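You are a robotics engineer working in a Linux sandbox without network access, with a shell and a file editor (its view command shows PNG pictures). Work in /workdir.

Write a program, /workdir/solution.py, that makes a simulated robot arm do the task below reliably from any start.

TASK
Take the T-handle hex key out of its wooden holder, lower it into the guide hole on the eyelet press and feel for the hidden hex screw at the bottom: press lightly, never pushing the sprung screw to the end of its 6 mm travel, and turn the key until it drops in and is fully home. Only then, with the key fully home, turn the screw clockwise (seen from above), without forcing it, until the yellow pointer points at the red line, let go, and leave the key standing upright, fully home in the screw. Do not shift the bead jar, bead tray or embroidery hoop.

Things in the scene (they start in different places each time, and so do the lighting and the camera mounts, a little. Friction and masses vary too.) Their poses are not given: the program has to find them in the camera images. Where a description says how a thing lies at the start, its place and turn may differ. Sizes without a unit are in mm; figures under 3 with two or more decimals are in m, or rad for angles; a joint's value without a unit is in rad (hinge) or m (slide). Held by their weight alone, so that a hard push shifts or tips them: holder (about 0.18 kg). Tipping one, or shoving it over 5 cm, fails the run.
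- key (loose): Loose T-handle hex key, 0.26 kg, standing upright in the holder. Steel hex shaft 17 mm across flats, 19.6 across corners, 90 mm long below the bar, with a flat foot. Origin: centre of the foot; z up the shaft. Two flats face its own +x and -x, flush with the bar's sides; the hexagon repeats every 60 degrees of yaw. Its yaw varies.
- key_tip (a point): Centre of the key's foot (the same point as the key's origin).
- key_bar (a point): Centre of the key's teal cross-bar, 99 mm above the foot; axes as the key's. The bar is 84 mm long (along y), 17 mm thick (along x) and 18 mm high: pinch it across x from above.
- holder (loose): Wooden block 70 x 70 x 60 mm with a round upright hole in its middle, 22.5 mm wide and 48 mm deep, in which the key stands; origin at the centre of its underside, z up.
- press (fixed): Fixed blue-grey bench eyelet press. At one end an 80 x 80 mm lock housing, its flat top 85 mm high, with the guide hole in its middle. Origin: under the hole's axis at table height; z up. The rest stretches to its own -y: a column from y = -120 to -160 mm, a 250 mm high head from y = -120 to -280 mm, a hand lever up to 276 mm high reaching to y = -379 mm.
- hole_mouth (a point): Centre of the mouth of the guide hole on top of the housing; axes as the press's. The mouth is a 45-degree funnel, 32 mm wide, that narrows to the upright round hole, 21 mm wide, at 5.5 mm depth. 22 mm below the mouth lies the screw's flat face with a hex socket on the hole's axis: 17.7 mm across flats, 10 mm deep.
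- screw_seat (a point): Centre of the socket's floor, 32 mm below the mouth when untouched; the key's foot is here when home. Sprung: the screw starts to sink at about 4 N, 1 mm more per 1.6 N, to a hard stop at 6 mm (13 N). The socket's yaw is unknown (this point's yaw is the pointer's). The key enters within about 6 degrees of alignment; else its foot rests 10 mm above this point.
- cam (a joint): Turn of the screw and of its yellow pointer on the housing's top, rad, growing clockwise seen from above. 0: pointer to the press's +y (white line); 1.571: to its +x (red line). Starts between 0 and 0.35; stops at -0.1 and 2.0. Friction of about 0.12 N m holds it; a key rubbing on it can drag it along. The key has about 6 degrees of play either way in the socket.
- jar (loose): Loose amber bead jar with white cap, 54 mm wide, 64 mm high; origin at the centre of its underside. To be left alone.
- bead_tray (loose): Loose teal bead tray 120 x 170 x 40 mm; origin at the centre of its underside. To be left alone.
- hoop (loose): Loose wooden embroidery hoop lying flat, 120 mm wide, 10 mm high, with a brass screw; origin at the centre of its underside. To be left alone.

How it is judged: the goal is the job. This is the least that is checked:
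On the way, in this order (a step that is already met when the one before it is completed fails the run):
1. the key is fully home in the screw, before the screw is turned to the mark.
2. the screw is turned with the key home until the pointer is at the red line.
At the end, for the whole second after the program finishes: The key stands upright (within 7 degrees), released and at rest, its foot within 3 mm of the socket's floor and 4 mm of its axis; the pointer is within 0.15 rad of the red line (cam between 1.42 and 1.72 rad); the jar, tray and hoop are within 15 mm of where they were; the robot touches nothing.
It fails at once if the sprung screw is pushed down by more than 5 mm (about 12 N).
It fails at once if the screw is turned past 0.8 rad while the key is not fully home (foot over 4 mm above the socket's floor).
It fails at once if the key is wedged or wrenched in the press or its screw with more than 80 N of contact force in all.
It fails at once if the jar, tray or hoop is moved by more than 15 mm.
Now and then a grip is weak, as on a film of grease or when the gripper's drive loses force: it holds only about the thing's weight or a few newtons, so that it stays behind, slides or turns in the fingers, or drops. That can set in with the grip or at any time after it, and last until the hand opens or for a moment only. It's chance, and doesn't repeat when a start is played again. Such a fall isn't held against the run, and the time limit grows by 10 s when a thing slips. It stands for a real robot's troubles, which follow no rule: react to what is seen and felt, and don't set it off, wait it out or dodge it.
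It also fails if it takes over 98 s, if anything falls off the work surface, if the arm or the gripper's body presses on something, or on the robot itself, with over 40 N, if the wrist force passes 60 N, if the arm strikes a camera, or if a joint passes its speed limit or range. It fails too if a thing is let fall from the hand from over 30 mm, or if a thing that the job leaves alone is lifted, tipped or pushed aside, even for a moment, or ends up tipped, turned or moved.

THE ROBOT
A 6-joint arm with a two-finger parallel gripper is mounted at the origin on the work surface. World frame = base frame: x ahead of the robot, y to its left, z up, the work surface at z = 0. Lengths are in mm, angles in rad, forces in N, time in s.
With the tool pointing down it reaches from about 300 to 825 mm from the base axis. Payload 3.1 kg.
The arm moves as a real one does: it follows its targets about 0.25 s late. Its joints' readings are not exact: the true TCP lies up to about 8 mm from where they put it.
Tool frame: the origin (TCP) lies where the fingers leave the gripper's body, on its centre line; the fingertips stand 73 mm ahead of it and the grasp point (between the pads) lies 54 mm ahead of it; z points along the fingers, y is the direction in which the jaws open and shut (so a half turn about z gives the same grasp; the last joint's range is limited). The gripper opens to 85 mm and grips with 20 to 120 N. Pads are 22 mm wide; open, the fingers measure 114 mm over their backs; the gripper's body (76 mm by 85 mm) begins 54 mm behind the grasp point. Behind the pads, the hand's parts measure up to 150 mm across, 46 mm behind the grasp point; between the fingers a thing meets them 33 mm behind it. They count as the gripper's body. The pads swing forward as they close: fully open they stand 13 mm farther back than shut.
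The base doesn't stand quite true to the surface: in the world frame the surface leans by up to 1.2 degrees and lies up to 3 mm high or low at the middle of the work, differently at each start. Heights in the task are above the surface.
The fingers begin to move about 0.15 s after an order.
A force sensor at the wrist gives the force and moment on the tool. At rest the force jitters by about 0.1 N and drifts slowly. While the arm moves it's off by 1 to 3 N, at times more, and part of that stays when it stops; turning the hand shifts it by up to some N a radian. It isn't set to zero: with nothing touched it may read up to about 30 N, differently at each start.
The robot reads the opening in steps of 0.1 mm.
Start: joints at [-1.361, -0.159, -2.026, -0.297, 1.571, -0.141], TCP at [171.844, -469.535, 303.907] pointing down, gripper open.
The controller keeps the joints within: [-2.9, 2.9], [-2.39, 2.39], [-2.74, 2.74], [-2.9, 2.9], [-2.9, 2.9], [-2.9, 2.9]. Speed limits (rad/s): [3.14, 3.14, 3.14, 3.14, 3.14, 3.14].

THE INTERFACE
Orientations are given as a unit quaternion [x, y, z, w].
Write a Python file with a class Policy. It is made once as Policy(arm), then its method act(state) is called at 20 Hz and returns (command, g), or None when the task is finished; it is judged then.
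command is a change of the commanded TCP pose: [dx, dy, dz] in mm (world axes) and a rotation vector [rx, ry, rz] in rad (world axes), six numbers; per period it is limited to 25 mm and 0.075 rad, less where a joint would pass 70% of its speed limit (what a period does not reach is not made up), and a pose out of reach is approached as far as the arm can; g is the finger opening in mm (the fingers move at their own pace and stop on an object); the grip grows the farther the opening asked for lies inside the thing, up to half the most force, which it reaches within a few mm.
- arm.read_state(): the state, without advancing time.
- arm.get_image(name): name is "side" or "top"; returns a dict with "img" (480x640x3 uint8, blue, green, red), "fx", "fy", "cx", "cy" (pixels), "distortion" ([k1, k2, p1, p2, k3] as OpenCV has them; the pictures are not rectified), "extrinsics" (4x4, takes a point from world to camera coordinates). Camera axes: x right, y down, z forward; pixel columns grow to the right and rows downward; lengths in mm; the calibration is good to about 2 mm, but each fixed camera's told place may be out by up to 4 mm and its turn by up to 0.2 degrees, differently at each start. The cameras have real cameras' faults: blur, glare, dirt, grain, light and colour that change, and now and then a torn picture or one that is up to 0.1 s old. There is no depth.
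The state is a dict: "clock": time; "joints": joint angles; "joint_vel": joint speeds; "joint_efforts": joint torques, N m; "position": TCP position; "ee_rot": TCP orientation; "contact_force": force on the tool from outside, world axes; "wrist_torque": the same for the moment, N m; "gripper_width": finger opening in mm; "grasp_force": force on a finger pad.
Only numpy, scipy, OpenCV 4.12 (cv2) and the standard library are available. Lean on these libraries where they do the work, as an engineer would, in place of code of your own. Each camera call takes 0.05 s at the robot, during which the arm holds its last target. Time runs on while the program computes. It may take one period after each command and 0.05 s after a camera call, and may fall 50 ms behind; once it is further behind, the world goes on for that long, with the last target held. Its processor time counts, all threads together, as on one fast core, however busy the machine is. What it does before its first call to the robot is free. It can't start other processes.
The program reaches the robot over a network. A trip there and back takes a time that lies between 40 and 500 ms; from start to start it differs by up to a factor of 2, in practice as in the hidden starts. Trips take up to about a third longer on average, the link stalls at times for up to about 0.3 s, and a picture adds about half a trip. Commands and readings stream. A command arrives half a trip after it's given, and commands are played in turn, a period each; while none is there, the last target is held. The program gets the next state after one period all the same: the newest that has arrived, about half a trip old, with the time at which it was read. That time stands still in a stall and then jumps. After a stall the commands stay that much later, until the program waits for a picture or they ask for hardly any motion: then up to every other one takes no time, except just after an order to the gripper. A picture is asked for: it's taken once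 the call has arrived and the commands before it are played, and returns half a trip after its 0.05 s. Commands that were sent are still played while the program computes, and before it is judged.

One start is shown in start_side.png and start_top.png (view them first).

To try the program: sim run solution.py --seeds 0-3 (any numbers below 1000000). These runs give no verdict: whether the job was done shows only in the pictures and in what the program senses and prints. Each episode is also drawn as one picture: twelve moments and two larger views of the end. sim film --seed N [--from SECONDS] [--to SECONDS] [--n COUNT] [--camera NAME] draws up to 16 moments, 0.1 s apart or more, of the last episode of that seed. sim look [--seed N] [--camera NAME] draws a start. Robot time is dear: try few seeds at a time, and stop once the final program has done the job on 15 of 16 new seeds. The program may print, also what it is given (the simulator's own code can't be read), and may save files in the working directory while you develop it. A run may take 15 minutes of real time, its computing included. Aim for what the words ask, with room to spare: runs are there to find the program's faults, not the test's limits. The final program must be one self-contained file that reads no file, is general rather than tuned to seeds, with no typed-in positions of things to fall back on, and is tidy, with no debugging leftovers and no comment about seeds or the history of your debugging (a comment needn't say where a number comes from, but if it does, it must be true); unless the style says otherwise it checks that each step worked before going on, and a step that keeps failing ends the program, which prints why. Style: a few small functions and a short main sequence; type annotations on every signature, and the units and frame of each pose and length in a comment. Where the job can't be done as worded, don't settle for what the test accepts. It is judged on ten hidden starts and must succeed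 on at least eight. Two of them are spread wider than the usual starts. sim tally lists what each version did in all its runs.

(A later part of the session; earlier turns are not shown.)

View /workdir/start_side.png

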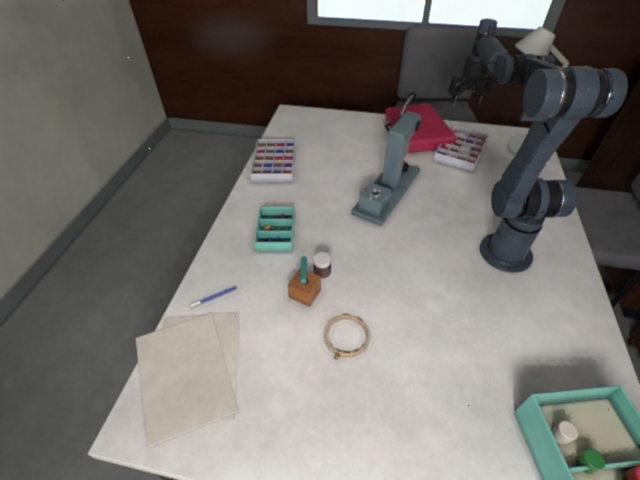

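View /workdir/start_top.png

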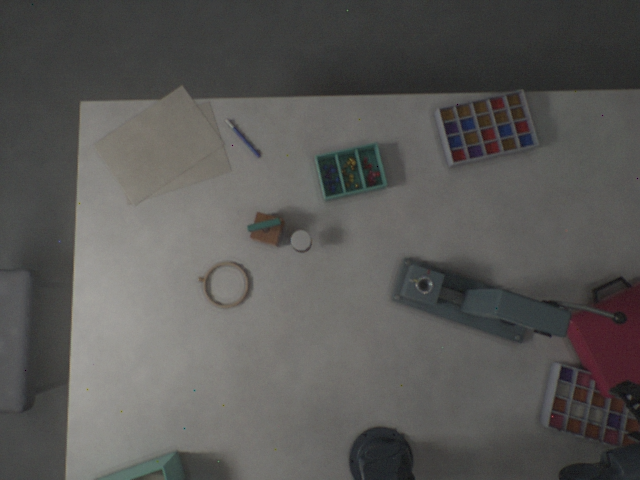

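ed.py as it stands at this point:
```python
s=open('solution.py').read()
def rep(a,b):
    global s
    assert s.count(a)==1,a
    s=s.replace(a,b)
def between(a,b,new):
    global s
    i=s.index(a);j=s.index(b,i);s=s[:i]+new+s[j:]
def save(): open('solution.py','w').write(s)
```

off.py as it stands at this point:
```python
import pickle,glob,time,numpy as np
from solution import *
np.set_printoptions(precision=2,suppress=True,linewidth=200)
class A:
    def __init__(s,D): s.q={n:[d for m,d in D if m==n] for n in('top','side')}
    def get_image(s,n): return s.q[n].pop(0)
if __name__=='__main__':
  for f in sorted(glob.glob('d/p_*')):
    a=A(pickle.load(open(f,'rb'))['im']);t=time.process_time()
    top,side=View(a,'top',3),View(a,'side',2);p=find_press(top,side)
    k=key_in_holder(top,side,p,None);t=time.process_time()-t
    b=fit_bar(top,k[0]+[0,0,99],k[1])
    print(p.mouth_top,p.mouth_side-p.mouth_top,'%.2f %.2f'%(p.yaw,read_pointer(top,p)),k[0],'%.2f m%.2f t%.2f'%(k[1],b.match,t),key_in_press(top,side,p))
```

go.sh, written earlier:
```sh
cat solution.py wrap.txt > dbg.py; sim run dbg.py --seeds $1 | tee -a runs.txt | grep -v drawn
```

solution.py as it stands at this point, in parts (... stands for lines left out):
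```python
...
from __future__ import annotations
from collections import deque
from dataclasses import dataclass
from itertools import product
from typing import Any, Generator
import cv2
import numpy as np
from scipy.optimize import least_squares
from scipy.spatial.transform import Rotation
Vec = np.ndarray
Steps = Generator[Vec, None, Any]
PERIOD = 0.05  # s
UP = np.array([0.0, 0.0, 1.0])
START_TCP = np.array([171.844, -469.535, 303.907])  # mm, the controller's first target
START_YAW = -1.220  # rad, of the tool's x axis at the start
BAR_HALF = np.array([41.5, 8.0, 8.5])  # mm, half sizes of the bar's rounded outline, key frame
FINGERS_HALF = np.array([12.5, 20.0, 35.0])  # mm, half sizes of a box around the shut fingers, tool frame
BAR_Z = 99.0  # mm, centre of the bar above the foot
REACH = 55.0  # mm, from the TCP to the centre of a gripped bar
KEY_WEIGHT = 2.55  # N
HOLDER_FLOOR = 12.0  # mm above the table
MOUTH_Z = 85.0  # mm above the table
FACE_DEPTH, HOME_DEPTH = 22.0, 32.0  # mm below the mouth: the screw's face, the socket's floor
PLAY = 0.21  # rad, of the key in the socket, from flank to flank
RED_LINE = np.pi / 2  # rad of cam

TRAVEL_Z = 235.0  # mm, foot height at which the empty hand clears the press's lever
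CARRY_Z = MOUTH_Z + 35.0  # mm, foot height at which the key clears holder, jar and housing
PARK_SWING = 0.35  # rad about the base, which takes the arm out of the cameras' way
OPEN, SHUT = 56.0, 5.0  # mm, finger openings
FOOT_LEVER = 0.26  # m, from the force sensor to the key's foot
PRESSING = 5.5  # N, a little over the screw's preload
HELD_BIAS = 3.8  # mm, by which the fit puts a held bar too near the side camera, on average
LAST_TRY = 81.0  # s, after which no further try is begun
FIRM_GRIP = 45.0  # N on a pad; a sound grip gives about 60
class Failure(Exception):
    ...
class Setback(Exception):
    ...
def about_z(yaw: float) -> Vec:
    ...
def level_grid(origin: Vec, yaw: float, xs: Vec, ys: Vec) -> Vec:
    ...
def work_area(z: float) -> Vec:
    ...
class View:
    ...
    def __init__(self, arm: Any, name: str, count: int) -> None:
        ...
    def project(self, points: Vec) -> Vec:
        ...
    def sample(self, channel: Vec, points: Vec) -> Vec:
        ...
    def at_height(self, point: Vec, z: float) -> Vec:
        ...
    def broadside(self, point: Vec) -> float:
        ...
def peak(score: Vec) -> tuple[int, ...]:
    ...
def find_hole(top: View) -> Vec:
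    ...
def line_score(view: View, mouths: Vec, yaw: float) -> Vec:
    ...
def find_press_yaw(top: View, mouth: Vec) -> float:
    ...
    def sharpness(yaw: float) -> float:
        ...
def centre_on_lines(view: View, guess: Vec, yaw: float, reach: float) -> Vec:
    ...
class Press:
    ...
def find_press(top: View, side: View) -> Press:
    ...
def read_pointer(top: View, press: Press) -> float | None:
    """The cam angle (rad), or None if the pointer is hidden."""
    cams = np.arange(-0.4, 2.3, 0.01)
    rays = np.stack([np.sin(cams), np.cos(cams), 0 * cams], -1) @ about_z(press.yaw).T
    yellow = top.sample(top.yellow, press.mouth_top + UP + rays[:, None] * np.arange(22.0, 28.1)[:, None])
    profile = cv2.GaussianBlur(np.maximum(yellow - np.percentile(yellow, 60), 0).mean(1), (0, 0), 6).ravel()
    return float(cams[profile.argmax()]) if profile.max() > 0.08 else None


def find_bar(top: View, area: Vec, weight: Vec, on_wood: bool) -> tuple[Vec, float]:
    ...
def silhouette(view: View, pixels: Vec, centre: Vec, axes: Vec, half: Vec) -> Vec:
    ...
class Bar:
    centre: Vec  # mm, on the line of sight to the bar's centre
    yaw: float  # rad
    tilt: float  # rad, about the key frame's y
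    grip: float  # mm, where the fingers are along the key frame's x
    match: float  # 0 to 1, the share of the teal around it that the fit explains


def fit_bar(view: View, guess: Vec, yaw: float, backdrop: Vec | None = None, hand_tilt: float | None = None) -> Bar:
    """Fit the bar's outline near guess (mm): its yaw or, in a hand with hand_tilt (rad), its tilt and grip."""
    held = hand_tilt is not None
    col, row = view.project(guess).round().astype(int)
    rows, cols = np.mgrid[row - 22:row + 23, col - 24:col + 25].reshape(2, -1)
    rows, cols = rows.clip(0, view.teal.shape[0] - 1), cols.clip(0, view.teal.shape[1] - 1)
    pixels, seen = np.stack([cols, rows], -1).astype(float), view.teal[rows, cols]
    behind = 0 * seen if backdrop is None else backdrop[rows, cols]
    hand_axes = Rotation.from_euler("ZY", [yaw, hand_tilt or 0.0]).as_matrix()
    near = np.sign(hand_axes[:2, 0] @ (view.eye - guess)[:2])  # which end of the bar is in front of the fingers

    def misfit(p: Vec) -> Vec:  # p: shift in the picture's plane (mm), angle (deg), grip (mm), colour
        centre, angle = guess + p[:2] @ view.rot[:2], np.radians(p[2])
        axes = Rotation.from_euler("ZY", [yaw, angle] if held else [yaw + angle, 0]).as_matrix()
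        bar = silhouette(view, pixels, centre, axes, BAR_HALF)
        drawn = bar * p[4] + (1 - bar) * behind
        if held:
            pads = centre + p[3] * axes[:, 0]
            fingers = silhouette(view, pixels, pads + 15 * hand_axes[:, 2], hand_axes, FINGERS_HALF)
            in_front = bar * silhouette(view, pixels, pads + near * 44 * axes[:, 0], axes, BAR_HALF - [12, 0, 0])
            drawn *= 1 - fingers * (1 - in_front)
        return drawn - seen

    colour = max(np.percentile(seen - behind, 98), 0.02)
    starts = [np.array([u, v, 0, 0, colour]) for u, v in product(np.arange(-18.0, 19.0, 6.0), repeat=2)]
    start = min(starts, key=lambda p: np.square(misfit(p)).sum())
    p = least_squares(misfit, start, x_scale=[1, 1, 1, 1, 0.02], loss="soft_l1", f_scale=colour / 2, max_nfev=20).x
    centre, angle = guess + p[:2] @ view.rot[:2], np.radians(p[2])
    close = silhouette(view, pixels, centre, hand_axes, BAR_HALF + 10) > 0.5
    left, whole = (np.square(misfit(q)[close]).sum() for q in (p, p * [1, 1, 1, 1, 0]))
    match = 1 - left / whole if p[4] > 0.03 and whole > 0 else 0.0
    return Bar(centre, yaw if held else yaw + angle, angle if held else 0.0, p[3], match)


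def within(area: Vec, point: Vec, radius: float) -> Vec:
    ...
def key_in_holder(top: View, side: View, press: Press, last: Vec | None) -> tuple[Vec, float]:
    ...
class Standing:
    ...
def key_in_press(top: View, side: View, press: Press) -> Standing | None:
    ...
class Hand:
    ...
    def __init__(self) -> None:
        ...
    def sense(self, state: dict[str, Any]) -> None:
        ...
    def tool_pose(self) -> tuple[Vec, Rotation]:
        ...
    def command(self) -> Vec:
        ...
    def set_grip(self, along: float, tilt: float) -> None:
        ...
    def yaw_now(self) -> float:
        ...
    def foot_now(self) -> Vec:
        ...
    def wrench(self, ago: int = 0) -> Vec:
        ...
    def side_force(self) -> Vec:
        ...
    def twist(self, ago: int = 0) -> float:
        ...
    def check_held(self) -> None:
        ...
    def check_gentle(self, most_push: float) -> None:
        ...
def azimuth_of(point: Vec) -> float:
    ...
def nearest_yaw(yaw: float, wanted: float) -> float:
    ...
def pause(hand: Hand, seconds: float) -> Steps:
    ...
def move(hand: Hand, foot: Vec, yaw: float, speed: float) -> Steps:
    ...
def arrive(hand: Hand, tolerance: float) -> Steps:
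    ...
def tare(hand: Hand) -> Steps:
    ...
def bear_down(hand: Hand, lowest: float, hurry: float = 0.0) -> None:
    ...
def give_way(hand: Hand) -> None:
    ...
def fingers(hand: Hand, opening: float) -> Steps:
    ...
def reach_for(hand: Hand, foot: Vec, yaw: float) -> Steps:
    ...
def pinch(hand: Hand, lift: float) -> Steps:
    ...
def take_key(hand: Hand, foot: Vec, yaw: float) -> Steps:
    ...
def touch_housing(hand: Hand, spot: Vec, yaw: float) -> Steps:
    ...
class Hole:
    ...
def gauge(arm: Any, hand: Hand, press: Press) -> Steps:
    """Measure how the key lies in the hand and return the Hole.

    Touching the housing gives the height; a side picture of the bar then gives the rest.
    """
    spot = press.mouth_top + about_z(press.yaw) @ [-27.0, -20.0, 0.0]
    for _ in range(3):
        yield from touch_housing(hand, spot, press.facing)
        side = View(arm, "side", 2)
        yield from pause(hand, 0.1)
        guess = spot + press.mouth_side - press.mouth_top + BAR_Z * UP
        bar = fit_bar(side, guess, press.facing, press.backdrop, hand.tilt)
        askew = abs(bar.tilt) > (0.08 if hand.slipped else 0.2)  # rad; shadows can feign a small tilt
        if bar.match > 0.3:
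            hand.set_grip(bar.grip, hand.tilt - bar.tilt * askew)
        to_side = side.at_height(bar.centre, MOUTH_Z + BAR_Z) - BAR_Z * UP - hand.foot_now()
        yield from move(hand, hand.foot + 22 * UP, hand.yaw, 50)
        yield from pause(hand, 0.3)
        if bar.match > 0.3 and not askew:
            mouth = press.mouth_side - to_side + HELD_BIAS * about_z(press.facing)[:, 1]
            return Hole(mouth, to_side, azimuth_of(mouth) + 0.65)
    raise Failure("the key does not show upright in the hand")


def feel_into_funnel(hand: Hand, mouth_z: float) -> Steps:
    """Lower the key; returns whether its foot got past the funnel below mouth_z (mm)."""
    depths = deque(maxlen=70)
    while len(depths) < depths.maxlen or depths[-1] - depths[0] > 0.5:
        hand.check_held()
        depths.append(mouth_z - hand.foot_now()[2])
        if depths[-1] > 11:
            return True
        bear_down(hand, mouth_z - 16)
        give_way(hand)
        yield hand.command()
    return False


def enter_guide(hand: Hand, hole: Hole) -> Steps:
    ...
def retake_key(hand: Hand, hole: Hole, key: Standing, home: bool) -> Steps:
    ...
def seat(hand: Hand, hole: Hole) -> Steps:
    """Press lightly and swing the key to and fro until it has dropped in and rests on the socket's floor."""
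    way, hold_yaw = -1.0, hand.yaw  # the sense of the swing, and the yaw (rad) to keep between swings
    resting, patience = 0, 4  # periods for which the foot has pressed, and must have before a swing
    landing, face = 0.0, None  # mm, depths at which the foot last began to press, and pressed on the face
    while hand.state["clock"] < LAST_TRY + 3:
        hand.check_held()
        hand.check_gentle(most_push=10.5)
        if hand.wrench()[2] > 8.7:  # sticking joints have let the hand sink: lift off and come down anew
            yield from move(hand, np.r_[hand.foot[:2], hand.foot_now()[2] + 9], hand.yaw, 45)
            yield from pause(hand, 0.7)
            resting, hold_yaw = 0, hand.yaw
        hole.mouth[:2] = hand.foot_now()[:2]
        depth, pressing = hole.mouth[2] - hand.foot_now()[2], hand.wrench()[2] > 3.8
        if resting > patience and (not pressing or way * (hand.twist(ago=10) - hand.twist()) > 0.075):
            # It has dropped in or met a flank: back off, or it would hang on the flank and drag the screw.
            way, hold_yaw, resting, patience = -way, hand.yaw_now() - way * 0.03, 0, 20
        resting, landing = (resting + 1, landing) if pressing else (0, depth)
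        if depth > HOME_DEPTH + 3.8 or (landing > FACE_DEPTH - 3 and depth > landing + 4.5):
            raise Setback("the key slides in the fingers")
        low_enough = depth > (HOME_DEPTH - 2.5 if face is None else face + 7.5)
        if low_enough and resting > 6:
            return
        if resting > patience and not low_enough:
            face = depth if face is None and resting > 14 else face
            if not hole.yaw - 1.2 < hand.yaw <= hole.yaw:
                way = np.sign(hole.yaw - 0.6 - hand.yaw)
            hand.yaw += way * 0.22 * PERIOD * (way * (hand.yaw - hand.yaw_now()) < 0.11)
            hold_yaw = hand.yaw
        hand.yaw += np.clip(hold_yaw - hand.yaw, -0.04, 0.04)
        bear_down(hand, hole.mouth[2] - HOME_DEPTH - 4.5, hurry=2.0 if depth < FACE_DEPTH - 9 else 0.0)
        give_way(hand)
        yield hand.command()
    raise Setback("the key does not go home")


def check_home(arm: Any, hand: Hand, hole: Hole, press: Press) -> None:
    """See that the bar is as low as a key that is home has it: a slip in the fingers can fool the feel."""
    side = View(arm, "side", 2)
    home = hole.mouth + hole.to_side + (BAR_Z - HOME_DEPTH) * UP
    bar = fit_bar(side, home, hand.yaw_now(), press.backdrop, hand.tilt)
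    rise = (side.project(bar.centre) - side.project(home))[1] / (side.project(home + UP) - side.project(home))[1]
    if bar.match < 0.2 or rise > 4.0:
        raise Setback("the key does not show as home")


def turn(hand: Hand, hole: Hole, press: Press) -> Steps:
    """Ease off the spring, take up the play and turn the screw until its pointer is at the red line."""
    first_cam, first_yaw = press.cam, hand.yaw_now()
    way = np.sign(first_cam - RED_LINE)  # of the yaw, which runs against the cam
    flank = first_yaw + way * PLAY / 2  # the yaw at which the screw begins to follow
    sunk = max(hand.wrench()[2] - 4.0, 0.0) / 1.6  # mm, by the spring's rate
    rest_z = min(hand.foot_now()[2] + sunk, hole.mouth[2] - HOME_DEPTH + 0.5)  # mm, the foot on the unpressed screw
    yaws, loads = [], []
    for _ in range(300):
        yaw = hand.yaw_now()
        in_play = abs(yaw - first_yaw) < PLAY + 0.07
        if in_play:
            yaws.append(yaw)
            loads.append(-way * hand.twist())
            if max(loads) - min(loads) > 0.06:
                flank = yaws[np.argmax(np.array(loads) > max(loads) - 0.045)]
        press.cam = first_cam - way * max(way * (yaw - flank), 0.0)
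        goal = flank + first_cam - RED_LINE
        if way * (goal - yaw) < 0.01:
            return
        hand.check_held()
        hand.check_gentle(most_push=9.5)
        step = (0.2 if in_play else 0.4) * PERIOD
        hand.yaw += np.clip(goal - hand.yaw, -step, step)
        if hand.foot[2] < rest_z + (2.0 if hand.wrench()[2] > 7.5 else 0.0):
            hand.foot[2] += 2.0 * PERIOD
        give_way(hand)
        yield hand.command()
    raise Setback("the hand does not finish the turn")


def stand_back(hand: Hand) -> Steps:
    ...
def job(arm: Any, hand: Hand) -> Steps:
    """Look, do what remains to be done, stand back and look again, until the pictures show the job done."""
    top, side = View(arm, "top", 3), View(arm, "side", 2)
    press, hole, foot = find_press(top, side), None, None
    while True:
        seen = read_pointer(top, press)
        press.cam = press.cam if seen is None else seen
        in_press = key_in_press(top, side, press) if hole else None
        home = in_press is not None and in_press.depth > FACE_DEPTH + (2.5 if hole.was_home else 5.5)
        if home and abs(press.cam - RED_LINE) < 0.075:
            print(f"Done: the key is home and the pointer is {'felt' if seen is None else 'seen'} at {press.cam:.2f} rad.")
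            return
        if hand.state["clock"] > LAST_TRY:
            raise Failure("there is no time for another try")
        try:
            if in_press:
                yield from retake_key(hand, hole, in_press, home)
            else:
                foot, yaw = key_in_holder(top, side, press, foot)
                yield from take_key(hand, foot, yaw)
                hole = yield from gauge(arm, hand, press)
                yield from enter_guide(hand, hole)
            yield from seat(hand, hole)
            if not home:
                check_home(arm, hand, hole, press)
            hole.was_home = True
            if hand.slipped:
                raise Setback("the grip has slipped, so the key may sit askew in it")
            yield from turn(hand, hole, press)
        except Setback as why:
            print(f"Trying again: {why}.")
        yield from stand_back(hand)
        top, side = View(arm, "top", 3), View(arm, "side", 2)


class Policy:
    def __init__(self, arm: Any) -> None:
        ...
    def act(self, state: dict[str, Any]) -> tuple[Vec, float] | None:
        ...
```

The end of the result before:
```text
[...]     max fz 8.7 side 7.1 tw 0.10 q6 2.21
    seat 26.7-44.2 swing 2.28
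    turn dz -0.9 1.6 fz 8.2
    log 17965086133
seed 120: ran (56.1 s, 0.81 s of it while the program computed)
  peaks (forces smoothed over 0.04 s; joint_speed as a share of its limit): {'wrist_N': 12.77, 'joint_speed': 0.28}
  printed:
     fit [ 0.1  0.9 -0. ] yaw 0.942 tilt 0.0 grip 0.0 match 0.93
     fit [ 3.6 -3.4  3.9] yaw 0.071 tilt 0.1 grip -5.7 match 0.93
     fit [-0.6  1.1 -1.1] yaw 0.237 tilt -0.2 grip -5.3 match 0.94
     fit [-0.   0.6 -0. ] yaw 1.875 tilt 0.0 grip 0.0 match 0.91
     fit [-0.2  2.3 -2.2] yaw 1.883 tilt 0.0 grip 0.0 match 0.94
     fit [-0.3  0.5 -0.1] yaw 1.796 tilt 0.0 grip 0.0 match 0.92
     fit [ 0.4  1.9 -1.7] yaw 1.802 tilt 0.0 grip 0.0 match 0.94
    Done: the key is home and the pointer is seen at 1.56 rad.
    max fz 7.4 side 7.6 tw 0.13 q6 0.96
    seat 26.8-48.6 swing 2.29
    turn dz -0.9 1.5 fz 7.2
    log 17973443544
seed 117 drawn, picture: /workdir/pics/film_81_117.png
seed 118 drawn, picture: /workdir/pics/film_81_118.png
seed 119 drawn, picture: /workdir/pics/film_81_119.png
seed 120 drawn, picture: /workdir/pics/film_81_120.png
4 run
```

```bash
cd /workdir && sed -n 256,445p solution.py
```

```text

def within(area: Vec, point: Vec, radius: float) -> Vec:
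    """Which world points of area lie within radius (mm) of the upright through point (mm)."""
    return np.linalg.norm((area - point)[..., :2], axis=-1) < radius


def key_in_holder(top: View, side: View, press: Press, last: Vec | None) -> tuple[Vec, float]:
    """Foot (mm) and yaw (rad) of the key that stands in its holder; last is where it stood before (mm)."""
    z = HOLDER_FLOOR + BAR_Z
    area = work_area(z + 7)
    wood_below = np.maximum(side.sample(cv2.blur(side.warm, (15, 15)), area - 85 * UP), 0)
    rough, yaw = find_bar(top, area, wood_below if last is None else within(area, last, 30), on_wood=True)
    bar = fit_bar(top, top.at_height(rough, z), yaw)
    if bar.match < 0.35:
        raise Failure("the key stands neither in its holder nor in the press")
    blend = (press.mouth_side - press.mouth_top) * [0.5, 0.25, 0]  # mm, averages the two cameras' errors
    return top.at_height(bar.centre, z) - BAR_Z * UP + blend, bar.yaw


@dataclass
class Standing:
    """The key standing free in the guide hole."""
    depth: float  # mm, of its foot below the mouth
    yaw: float  # rad
    lean: Vec  # mm, level offset of the bar from the hole's axis


def key_in_press(top: View, side: View, press: Press) -> Standing | None:
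    """The key, if it stands in the guide hole; its height is where the two lines of sight meet."""
    z = MOUTH_Z + BAR_Z - HOME_DEPTH
    area = work_area(z + 7)
    rough, yaw = find_bar(top, area, within(area, press.mouth_top, 30), on_wood=False)
    above = fit_bar(top, top.at_height(rough, z), yaw)
    guess = top.at_height(above.centre, z + 5) + press.mouth_side - press.mouth_top
    beside = fit_bar(side, guess, above.yaw, press.backdrop)
    if min(above.match, beside.match) < 0.3:
        return None
    height = min(z + np.arange(-15, 35, 0.25), key=lambda h: np.linalg.norm(
        top.at_height(above.centre, h) - press.mouth_top - side.at_height(beside.centre, h) + press.mouth_side))
    lean = (top.at_height(above.centre, height) - press.mouth_top) * [1, 1, 0]
    depth = MOUTH_Z + BAR_Z - height
    return Standing(depth, above.yaw, lean) if np.linalg.norm(lean) < 18 and depth > FACE_DEPTH - 8 else None


# ---------------------------------------------------------------- moving and feeling

class Hand:
    """The arm, steered by the foot (mm) and yaw (rad) of the upright key that it holds or is to hold."""

    def __init__(self) -> None:
        self.state: dict[str, Any] = {}
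        self.opening = OPEN  # mm
        self.offset = (BAR_Z + REACH) * UP  # mm, the TCP in the key frame
        self.tilt = self.upright_tilt = 0.0  # rad, the tool's turn about the key frame's y: present and wanted
        self.foot, self.yaw = START_TCP - self.offset, START_YAW  # the target
        self.tcp, self.rot = self.tool_pose()  # the target as last sent
        self.zero = np.zeros(6)  # wrist force (N) and moment (N m) with nothing touched
        self.slipped = False  # whether the grip has been weak since the fingers closed
        self.readings: deque[Vec] = deque(maxlen=13)  # the latest raw forces and moments

    def sense(self, state: dict[str, Any]) -> None:
        self.state = state
        self.slipped |= state["grasp_force"] < FIRM_GRIP
        self.readings.append(np.r_[state["contact_force"], state["wrist_torque"]])

    def tool_pose(self) -> tuple[Vec, Rotation]:
        return self.foot + about_z(self.yaw) @ self.offset, Rotation.from_euler("ZYX", [self.yaw, self.tilt, np.pi])

    def command(self) -> Vec:
        """The change of the TCP's pose that takes it to the present target."""
        tcp, rot = self.tool_pose()
        change = np.r_[tcp - self.tcp, (rot * self.rot.inv()).as_rotvec()]
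        self.tcp, self.rot = tcp, rot
        return change

    def set_grip(self, along: float, tilt: float) -> None:
        """Note that the pads are along mm from the bar's centre and that the tool's tilt (rad) rights the key."""
        offset = np.array([along + REACH * np.sin(tilt), 0.0, BAR_Z + REACH * np.cos(tilt)])
        self.foot = self.foot + about_z(self.yaw) @ (self.offset - offset)
        self.offset, self.upright_tilt = offset, tilt

    def yaw_now(self) -> float:
        x_axis = Rotation.from_quat(self.state["ee_rot"]).apply([1.0, 0.0, 0.0])
        return self.yaw + (np.arctan2(x_axis[1], x_axis[0]) - self.yaw + np.pi) % (2 * np.pi) - np.pi

    def foot_now(self) -> Vec:
        return self.state["position"] - about_z(self.yaw_now()) @ self.offset

    def wrench(self, ago: int = 0) -> Vec:
        """Force (N) and moment (N m) on the key, world axes, so many periods ago."""
        return np.median(np.array(self.readings)[::-1][ago:ago + 3], axis=0) - self.zero

    def side_force(self) -> Vec:
        """Level force on the foot (N), taken from the moment, which drifts less than the force."""
        wrench = self.wrench()
        return np.array([-wrench[4], wrench[3], 0.0]) / FOOT_LEVER

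    def twist(self, ago: int = 0) -> float:
        """Anticlockwise moment about the shaft (N m), so many periods ago; its zero drifts as the hand turns."""
        moment = self.wrench(ago)[3:]
        return moment[2] + (about_z(self.yaw) @ self.offset / 1000)[:2] @ moment[:2] / FOOT_LEVER

    def check_held(self) -> None:
        if not 12.0 < self.state["gripper_width"] < 21.0:
            raise Setback("the bar is not squarely between the fingers")

    def check_gentle(self, most_push: float) -> None:
        if self.wrench()[2] > most_push or np.linalg.norm(self.side_force()) > 18:
            raise Setback("the key meets too much force")
        if abs(self.twist() - self.twist(ago=10)) > 0.2:
            raise Setback("the key turns too stiffly")


def azimuth_of(point: Vec) -> float:
    return float(np.arctan2(point[1], point[0]))


def nearest_yaw(yaw: float, wanted: float) -> float:
    """The yaw (rad) nearest to wanted that gives the same grip."""
    return wanted + (yaw - wanted + np.pi / 2) % np.pi - np.pi / 2


def pause(hand: Hand, seconds: float) -> Steps:
    for _ in range(round(seconds / PERIOD)):
        yield hand.command()


def move(hand: Hand, foot: Vec, yaw: float, speed: float) -> Steps:
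    """Ease the target to foot (mm) and yaw (rad) on an arc about the base, at speed (mm/s) on average."""
    start, goal = (np.array([np.hypot(p[0], p[1]), azimuth_of(p), p[2], *angles])
                   for p, *angles in ((hand.foot, hand.yaw, hand.tilt), (foot, yaw, hand.upright_tilt)))
    seconds = max(np.linalg.norm(foot - hand.foot) / speed, abs(goal - start)[3:].max() / 0.9) + 0.2
    for t in np.linspace(0, 1, round(seconds / PERIOD) + 1)[1:]:
        radius, azimuth, z, hand.yaw, hand.tilt = start + (goal - start) * t * t * (3 - 2 * t)
        hand.foot = np.array([radius * np.cos(azimuth), radius * np.sin(azimuth), z])
        yield hand.command()


def arrive(hand: Hand, tolerance: float) -> Steps:
    """Wait until the arm is within tolerance (mm) of its target; make up for any motion that it cut short."""
    for tick in range(1, 121):
        if np.linalg.norm(hand.state["position"] - hand.tcp) < tolerance and abs(hand.yaw_now() - hand.yaw) < 0.02:
            return
        if tick % 50 == 0:
            foot, yaw = hand.foot, hand.yaw
            hand.foot, hand.yaw = hand.foot_now(), hand.yaw_now()
            hand.tcp, hand.rot = hand.state["position"], Rotation.from_quat(hand.state["ee_rot"])
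            yield from move(hand, foot, yaw, 60)
        yield hand.command()
    raise Failure("the arm does not reach its target")


def tare(hand: Hand) -> Steps:
    readings = []
    for _ in range(6):
        yield hand.command()
        readings.append(hand.wrench())
    hand.zero = hand.zero + np.median(readings, axis=0)


def bear_down(hand: Hand, lowest: float, hurry: float = 0.0) -> None:
    """Lower the target, to no less than lowest (mm), while the foot presses with less than PRESSING.

    The target leads the measured height by a bounded distance (hurry adds mm to it), so late or
    stalled readings cannot build up force. It does not hunt: the joints stick at each reversal.
    """
    push = max(hand.wrench()[2], 0.0)
    if push < PRESSING:
        lead = 2.2 - 0.2 * push + (hurry if push < 1.5 else 0.0)
        hand.foot[2] = min(hand.foot[2], max(hand.foot_now()[2] - lead, lowest))


def give_way(hand: Hand) -> None:
    """Drift sideways with the force on the foot, so that the funnel and the guide centre the key."""
    force = hand.side_force()
    size = np.linalg.norm(force)
    if size > 0.6 and (hand.foot - hand.foot_now()) @ force < 3.5 * size:
        hand.foot += force / size * min(0.3 * (size - 0.6), 2.5) * PERIOD


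def fingers(hand: Hand, opening: float) -> Steps:
    """Order an opening (mm) and wait until the fingers are near it or on the bar."""
    hand.opening = opening
    for _ in range(40):
        yield hand.command()
        if abs(hand.state["gripper_width"] - opening) < 13:
            break
    yield from pause(hand, 0.25)
```

```bash
cd /workdir && cat > e9.py <<'E'
from ed import *
rep("np.maximum(yellow - np.percentile(yellow, 60), 0).mean(1), (0, 0), 6).ravel()","np.maximum(yellow, 0).mean(1), (0, 0), 6).ravel()")
rep("if profile.max() > 0.08 else None","if profile.max() > 0.018 else None")
rep("depth > landing + 4.5","depth > landing + 6.0")
rep("hand.yaw_now() - way * 0.03, 0, 20","hand.yaw_now() - way * 0.06 * pressing, 0, 20")
rep("< PLAY + 0.07","< PLAY + 0.12")
rep("flank = yaws[np.argmax(np.array(loads) > max(loads) - 0.045)]","flank = yaws[np.argmax(np.array(loads) > max(loads) - 0.045)] + way * WIND_UP")
rep("RED_LINE = np.pi / 2","WIND_UP = 0.02  # rad, that the hand turns between feeling a flank and moving the screw\nRED_LINE = np.pi / 2")
rep("    depths = deque(maxlen=70)","    depths: deque[float] = deque(maxlen=70)  # mm, of the foot below the mouth")
rep('''            print(f"Done: the key is home and the pointer is {'felt' if seen is None else 'seen'} at {press.cam:.2f} rad.")''','''            how = "felt" if seen is None else "seen"
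            print(f"Done: the key is home and the pointer is {how} at {press.cam:.2f} rad.")''')
save()
E
python3 e9.py; awk 'length>120{print FILENAME": "FNR": "length}' solution.py; bash go.sh 118,120
```

```text
solution.py: 569: 121
seed 118: ran (55.89 s, 0.88 s of it while the program computed)
  peaks (forces smoothed over 0.04 s; joint_speed as a share of its limit): {'wrist_N': 8.39, 'joint_speed': 0.34}
  printed:
     fit [ 1.7 -0.2  0.2] yaw 2.608 tilt 0.0 grip 0.0 match 0.95
     fit [-6.4 -3.1  1.6] yaw 0.294 tilt 0.2 grip 6.2 match 0.93
     fit [ 0.5 -5.   4.6] yaw -0.133 tilt -26.1 grip 17.9 match 0.68
    Trying again: the key does not show as home.
     fit [0.3 0.9 0.1] yaw 2.999 tilt 0.0 grip 0.0 match 0.93
     fit [-1.3  3.3 -3.2] yaw 2.977 tilt 0.0 grip 0.0 match 0.93
     fit [0.5 0.8 0.1] yaw 1.441 tilt 0.0 grip 0.0 match 0.83
     fit [-0.1  3.4 -3.1] yaw 1.443 tilt 0.0 grip 0.0 match 0.90
    Done: the key is home and the pointer is felt at 1.56 rad.
    max fz 8.8 side 5.5 tw 0.13 q6 1.75
    seat 23.3-44.1 swing 0.92
    turn dz -1.0 0.9 fz 7.3
    log 18206282439
seed 120: ran (43.73 s, 0.68 s of it while the program computed)
  peaks (forces smoothed over 0.04 s; joint_speed as a share of its limit): {'wrist_N': 12.65, 'joint_speed': 0.28}
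  printed:
     fit [ 0.1  0.9 -0. ] yaw 0.942 tilt 0.0 grip 0.0 match 0.93
     fit [ 3.7 -3.4  3.9] yaw 0.071 tilt -0.1 grip -5.9 match 0.93
     fit [-0.3  0.5 -0.5] yaw 0.116 tilt 0.8 grip -4.4 match 0.95
     fit [ 0.1  0.4 -0. ] yaw 1.729 tilt 0.0 grip 0.0 match 0.92
     fit [ 0.6  2.6 -2.3] yaw 1.739 tilt 0.0 grip 0.0 match 0.94
    Done: the key is home and the pointer is seen at 1.60 rad.
    max fz 7.2 side 7.5 tw 0.10 q6 1.02
    seat 27.0-32.4 swing 0.30
    turn dz -1.3 0.0 fz 5.8
    log 18186710183
2 run
```

```bash
cd /workdir && cat cr.py; python3 cr.py 18206282439; sed -n 569p solution.py
```

View /workdir/m.png

```text
import pickle,sys,itertools
from off import *
rows=[]
for n in sys.argv[1:]:
    L,P=pickle.load(open('d/r_%s.pk'%n,'rb'))
    G=[(k,[(c,d) for _,c,d in g]) for k,g in itertools.groupby(P,lambda x:x[0])]
    a=A(G[0][1]);top,side=View(a,'top',3),View(a,'side',2);p=find_press(top,side);T=[]
    print(p.mouth_top,p.mouth_side,p.yaw)
    for k,g in G[:5]:
        for c,v in(('top',top),('side',side)):
            ims=[d['img'] for m,d in g if m==c]
            if not ims: continue
            im=np.mean(ims,0);q=v.project(p.mouth_top+(50 if c=='side' else 0)*UP).round().astype(int)
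            cr=im[q[1]-36:q[1]+30,q[0]-26:q[0]+26];T.append(cv2.resize(cr*250/np.percentile(cr,99),None,fx=5,fy=5,interpolation=cv2.INTER_CUBIC))
    T=(T+[T[0]*0]*7)[:7];rows.append(np.hstack(T))
cv2.imwrite('m.png',np.clip(np.vstack(rows),0,255).astype(np.uint8))
[693.83 -22.01  85.  ] [695.84 -22.18  85.  ] -0.20943951023931956
    """Grip the key that stands in the guide hole; if it leans along its bar, which the pads cannot right, tilt it up."""
```

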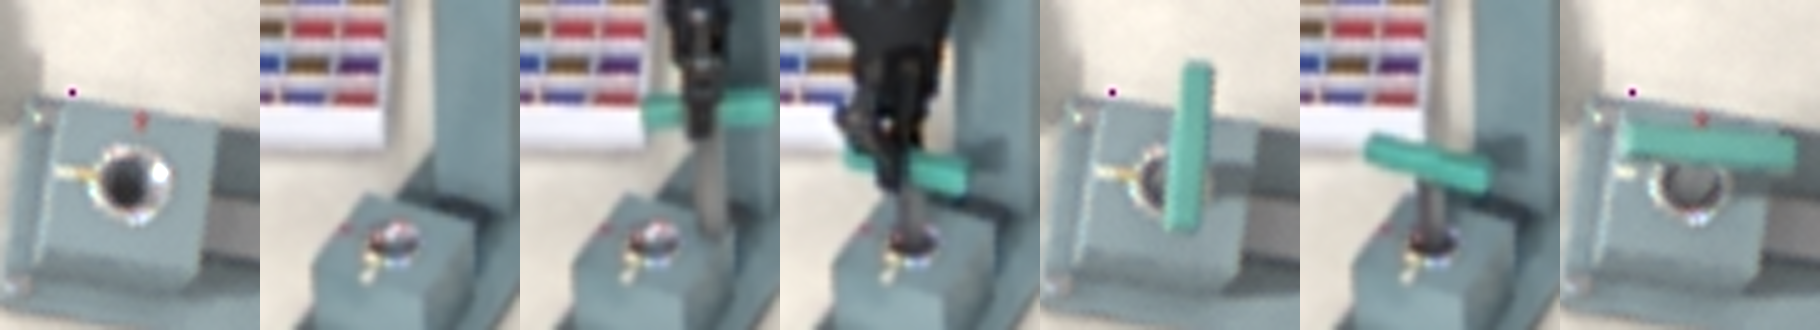

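```bash
cd /workdir && cat > e10.py <<'E'
from ed import *
rep('''def fit_bar(view: View, guess: Vec, yaw: float, backdrop: Vec | None = None, hand_tilt: float | None = None) -> Bar:
    """Fit the bar's outline near guess (mm): its yaw or, in a hand with hand_tilt (rad), its tilt and grip."""''',
'''def fit_bar(view: View, guess: Vec, yaw: float, backdrop: Vec | None = None,
            hand_tilt: float | None = None, guided: bool = False) -> Bar:
    """Fit the bar's outline near guess (mm): its yaw or, in a hand with hand_tilt (rad), its tilt and grip.

    A guided key is kept upright by the guide hole, so its tilt is not fitted.
    """''')
rep('''    def misfit(p: Vec) -> Vec:  # p: shift in the picture's plane (mm), angle (deg), grip (mm), colour
        centre, angle = guess + p[:2] @ view.rot[:2], np.radians(p[2])
''','''    def place(p: Vec) -> tuple[Vec, float]:  # p: shift in the picture's plane (mm), angle (deg), grip (mm), colour
        return guess + p[:2] @ view.rot[:2], 0.0 if guided else np.radians(p[2])

    def misfit(p: Vec) -> Vec:
        centre, angle = place(p)
''')
rep('''    centre, angle = guess + p[:2] @ view.rot[:2], np.radians(p[2])
    close''','''    centre, angle = place(p)
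    close''')
rep("press.backdrop, hand.tilt)\n    rise","press.backdrop, hand.tilt, guided=True)\n    rise")
rep('''"""Grip the key that stands in the guide hole; if it leans along its bar, which the pads cannot right, tilt it up."""''','''"""Grip the key that stands in the guide hole, and right any lean along its bar, which the pads cannot."""''')
save()
E
python3 e10.py
sed -i 's/def fit_bar(view,guess,yaw,backdrop=None,held=None):/def fit_bar(view,guess,yaw,backdrop=None,held=None,guided=False):/; s/b=_fb(view,guess,yaw,backdrop,held)/b=_fb(view,guess,yaw,backdrop,held,guided)/' wrap.txt
cat > ch.py <<'E'
import pickle,glob,itertools
from off import *
for f in sorted(glob.glob('d/r_*.pk'))[-70:]:
    try:
        L,P=pickle.load(open(f,'rb'))
        G=[(k,[(c,d) for _,c,d in g]) for k,g in itertools.groupby(P,lambda x:x[0])]
        a=A(G[0][1]);top,side=View(a,'top',3),View(a,'side',2);p=find_press(top,side)
    except Exception as e: continue
    for k,g in G[1:]:
        if k>0 and L[k-1]['n'][:1]==['seat'] and [c for c,_ in g]==['side','side']:
            s=View(A(g),'side',2);home=p.mouth_side+HELD_BIAS*about_z(p.facing)[:,1]+(BAR_Z-HOME_DEPTH)*UP
            o=[]
            for gd in(False,True):
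                b=fit_bar(s,home,L[k-1]['yn'],p.backdrop,0.0,gd)
                rise=(s.project(b.centre)-s.project(home))[1]/(s.project(home+UP)-s.project(home))[1]
                o.append('rise %5.1f m %.2f tilt %5.1f grip %5.1f'%(rise,b.match,np.degrees(b.tilt),b.grip))
            print(f[4:-3],'dy %5.2f'%(L[k-1]['yn']-p.facing),' | '.join(o))
E
python3 ch.py 2>&1 | tail -70
```

```text
15968530462 dy -0.32 rise  -1.2 m 0.78 tilt   1.4 grip  11.2 | rise  -0.7 m 0.78 tilt   0.0 grip  11.3
15969148379 dy  0.44 rise  -1.8 m 0.89 tilt  -1.7 grip  -1.1 | rise  -1.6 m 0.89 tilt   0.0 grip  -1.4
15997152153 dy -0.10 rise   2.9 m 0.90 tilt   0.6 grip   1.1 | rise   2.9 m 0.90 tilt   0.0 grip   1.1
16042536211 dy -0.50 rise  -2.2 m 0.83 tilt   3.2 grip  11.5 | rise  -1.1 m 0.82 tilt   0.0 grip  11.8
16042536211 dy -1.72 rise  12.4 m 0.86 tilt -24.3 grip  28.4 | rise   2.7 m 0.83 tilt   0.0 grip  40.9
16042536211 dy -1.76 rise  12.9 m 0.82 tilt -27.6 grip  26.0 | rise   2.5 m 0.79 tilt   0.0 grip  37.0
16042536211 dy -1.78 rise  13.7 m 0.84 tilt -32.9 grip  24.8 | rise   2.8 m 0.79 tilt   0.0 grip  35.0
16042536211 dy -1.79 rise   8.1 m 0.82 tilt -12.8 grip  26.0 | rise   2.5 m 0.81 tilt   0.0 grip  33.2
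16369394605 dy  0.01 rise  -0.9 m 0.77 tilt  -1.0 grip   0.7 | rise  -1.0 m 0.77 tilt   0.0 grip   0.6
16374978980 dy  0.49 rise  -1.9 m 0.86 tilt  -2.6 grip  -3.4 | rise  -1.2 m 0.86 tilt   0.0 grip  -3.8
16379907138 dy -0.64 rise  -3.5 m 0.87 tilt   7.7 grip  13.8 | rise  -1.0 m 0.85 tilt   0.0 grip  14.3
16434583870 dy -0.32 rise   2.4 m 0.86 tilt   4.1 grip   6.6 | rise   3.2 m 0.84 tilt   0.0 grip   7.5
16439894379 dy  0.13 rise  -1.2 m 0.87 tilt   4.3 grip   7.5 | rise  -0.6 m 0.85 tilt   0.0 grip   7.6
16459290682 dy  0.10 rise  -0.6 m 0.94 tilt  -1.5 grip   2.4 | rise  -0.7 m 0.94 tilt   0.0 grip   2.4
16650781202 dy  0.43 rise  -2.5 m 0.86 tilt  -5.9 grip   1.6 | rise  -1.4 m 0.83 tilt   0.0 grip   0.9
16657424458 dy  0.00 rise   1.5 m 0.93 tilt   0.5 grip   1.3 | rise   1.6 m 0.93 tilt   0.0 grip   1.1
16663609024 dy -0.45 rise  -0.9 m 0.88 tilt   4.7 grip   8.6 | rise   0.6 m 0.87 tilt   0.0 grip   9.1
16671169655 dy -0.01 rise   0.2 m 0.90 tilt   1.1 grip   5.9 | rise   0.5 m 0.90 tilt   0.0 grip   6.1
16720358192 dy  0.46 rise  -2.3 m 0.61 tilt  -7.3 grip  -8.9 | rise  -0.5 m 0.59 tilt   0.0 grip -11.5
16752833565 dy -0.49 rise  -4.8 m 0.78 tilt   4.2 grip   3.2 | rise  -3.5 m 0.77 tilt   0.0 grip   3.6
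16779643385 dy  0.15 rise   0.9 m 0.91 tilt   2.7 grip  -1.2 | rise   0.4 m 0.91 tilt   0.0 grip  -1.3
16947004356 dy  0.02 rise  -0.2 m 0.92 tilt   0.2 grip   6.4 | rise  -0.1 m 0.92 tilt   0.0 grip   6.3
16951086309 dy  0.03 rise  -1.1 m 0.94 tilt  -3.0 grip   1.2 | rise  -1.1 m 0.93 tilt   0.0 grip   0.9
16952511092 dy -0.16 rise  -0.8 m 0.90 tilt   0.2 grip   6.4 | rise  -0.8 m 0.90 tilt   0.0 grip   6.4
17063366709 dy -0.30 rise  -0.3 m 0.90 tilt   1.0 grip   2.4 | rise   0.0 m 0.90 tilt   0.0 grip   2.5
17080601947 dy -0.13 rise   0.1 m 0.90 tilt  -1.3 grip  -0.4 | rise   0.2 m 0.90 tilt   0.0 grip  -0.6
17115170917 dy -0.73 rise  -2.1 m 0.84 tilt   3.4 grip  11.5 | rise  -0.8 m 0.83 tilt   0.0 grip  11.7
17257315449 dy  0.04 rise   2.4 m 0.88 tilt  -2.8 grip  -3.9 | rise   3.0 m 0.87 tilt   0.0 grip  -4.0
17264152063 dy  0.37 rise  -3.1 m 0.88 tilt  -2.4 grip  -5.0 | rise  -2.7 m 0.87 tilt   0.0 grip  -5.3
17327545122 dy  0.15 rise  -1.7 m 0.92 tilt   1.5 grip   4.3 | rise  -1.5 m 0.91 tilt   0.0 grip   4.5
17333508254 dy  0.39 rise  -1.0 m 0.84 tilt  -3.0 grip  -6.3 | rise  -0.2 m 0.83 tilt   0.0 grip  -6.7
17340689327 dy -0.03 rise  -1.2 m 0.90 tilt  -2.9 grip   8.5 | rise  -1.2 m 0.89 tilt   0.0 grip   8.5
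17380412760 dy -0.20 rise  -2.7 m 0.83 tilt  -0.9 grip   4.2 | rise  -2.8 m 0.83 tilt   0.0 grip   4.1
17408982161 dy -0.31 rise  -0.7 m 0.87 tilt   0.8 grip  11.8 | rise  -0.4 m 0.86 tilt   0.0 grip  12.0
17409415110 dy -0.59 rise   1.2 m 0.84 tilt   0.5 grip  10.8 | rise   1.5 m 0.84 tilt   0.0 grip  10.7
17502643027 dy -0.04 rise  -0.6 m 0.91 tilt   2.3 grip   5.1 | rise  -0.5 m 0.91 tilt   0.0 grip   4.8
17514793805 dy -0.27 rise   5.0 m 0.87 tilt   4.2 grip   2.5 | rise   5.2 m 0.86 tilt   0.0 grip   3.0
17521622251 dy -0.02 rise  -0.6 m 0.84 tilt  -1.9 grip   1.1 | rise  -0.6 m 0.84 tilt   0.0 grip   1.1
17953964391 dy -0.40 rise  -3.4 m 0.81 tilt   5.7 grip   8.5 | rise  -1.8 m 0.79 tilt   0.0 grip   9.8
17965086133 dy -0.73 rise  -0.5 m 0.61 tilt   0.7 grip  19.3 | rise  -0.2 m 0.60 tilt   0.0 grip  19.1
17973443544 dy  0.16 rise   2.4 m 0.94 tilt  -0.1 grip  -5.3 | rise   2.4 m 0.94 tilt   0.0 grip  -5.3
18186710183 dy  0.05 rise   3.5 m 0.95 tilt   0.8 grip  -4.4 | rise   3.4 m 0.95 tilt   0.0 grip  -4.4
18206282439 dy -0.43 rise   9.3 m 0.68 tilt -26.1 grip  17.9 | rise   1.6 m 0.80 tilt   0.0 grip  13.2
```

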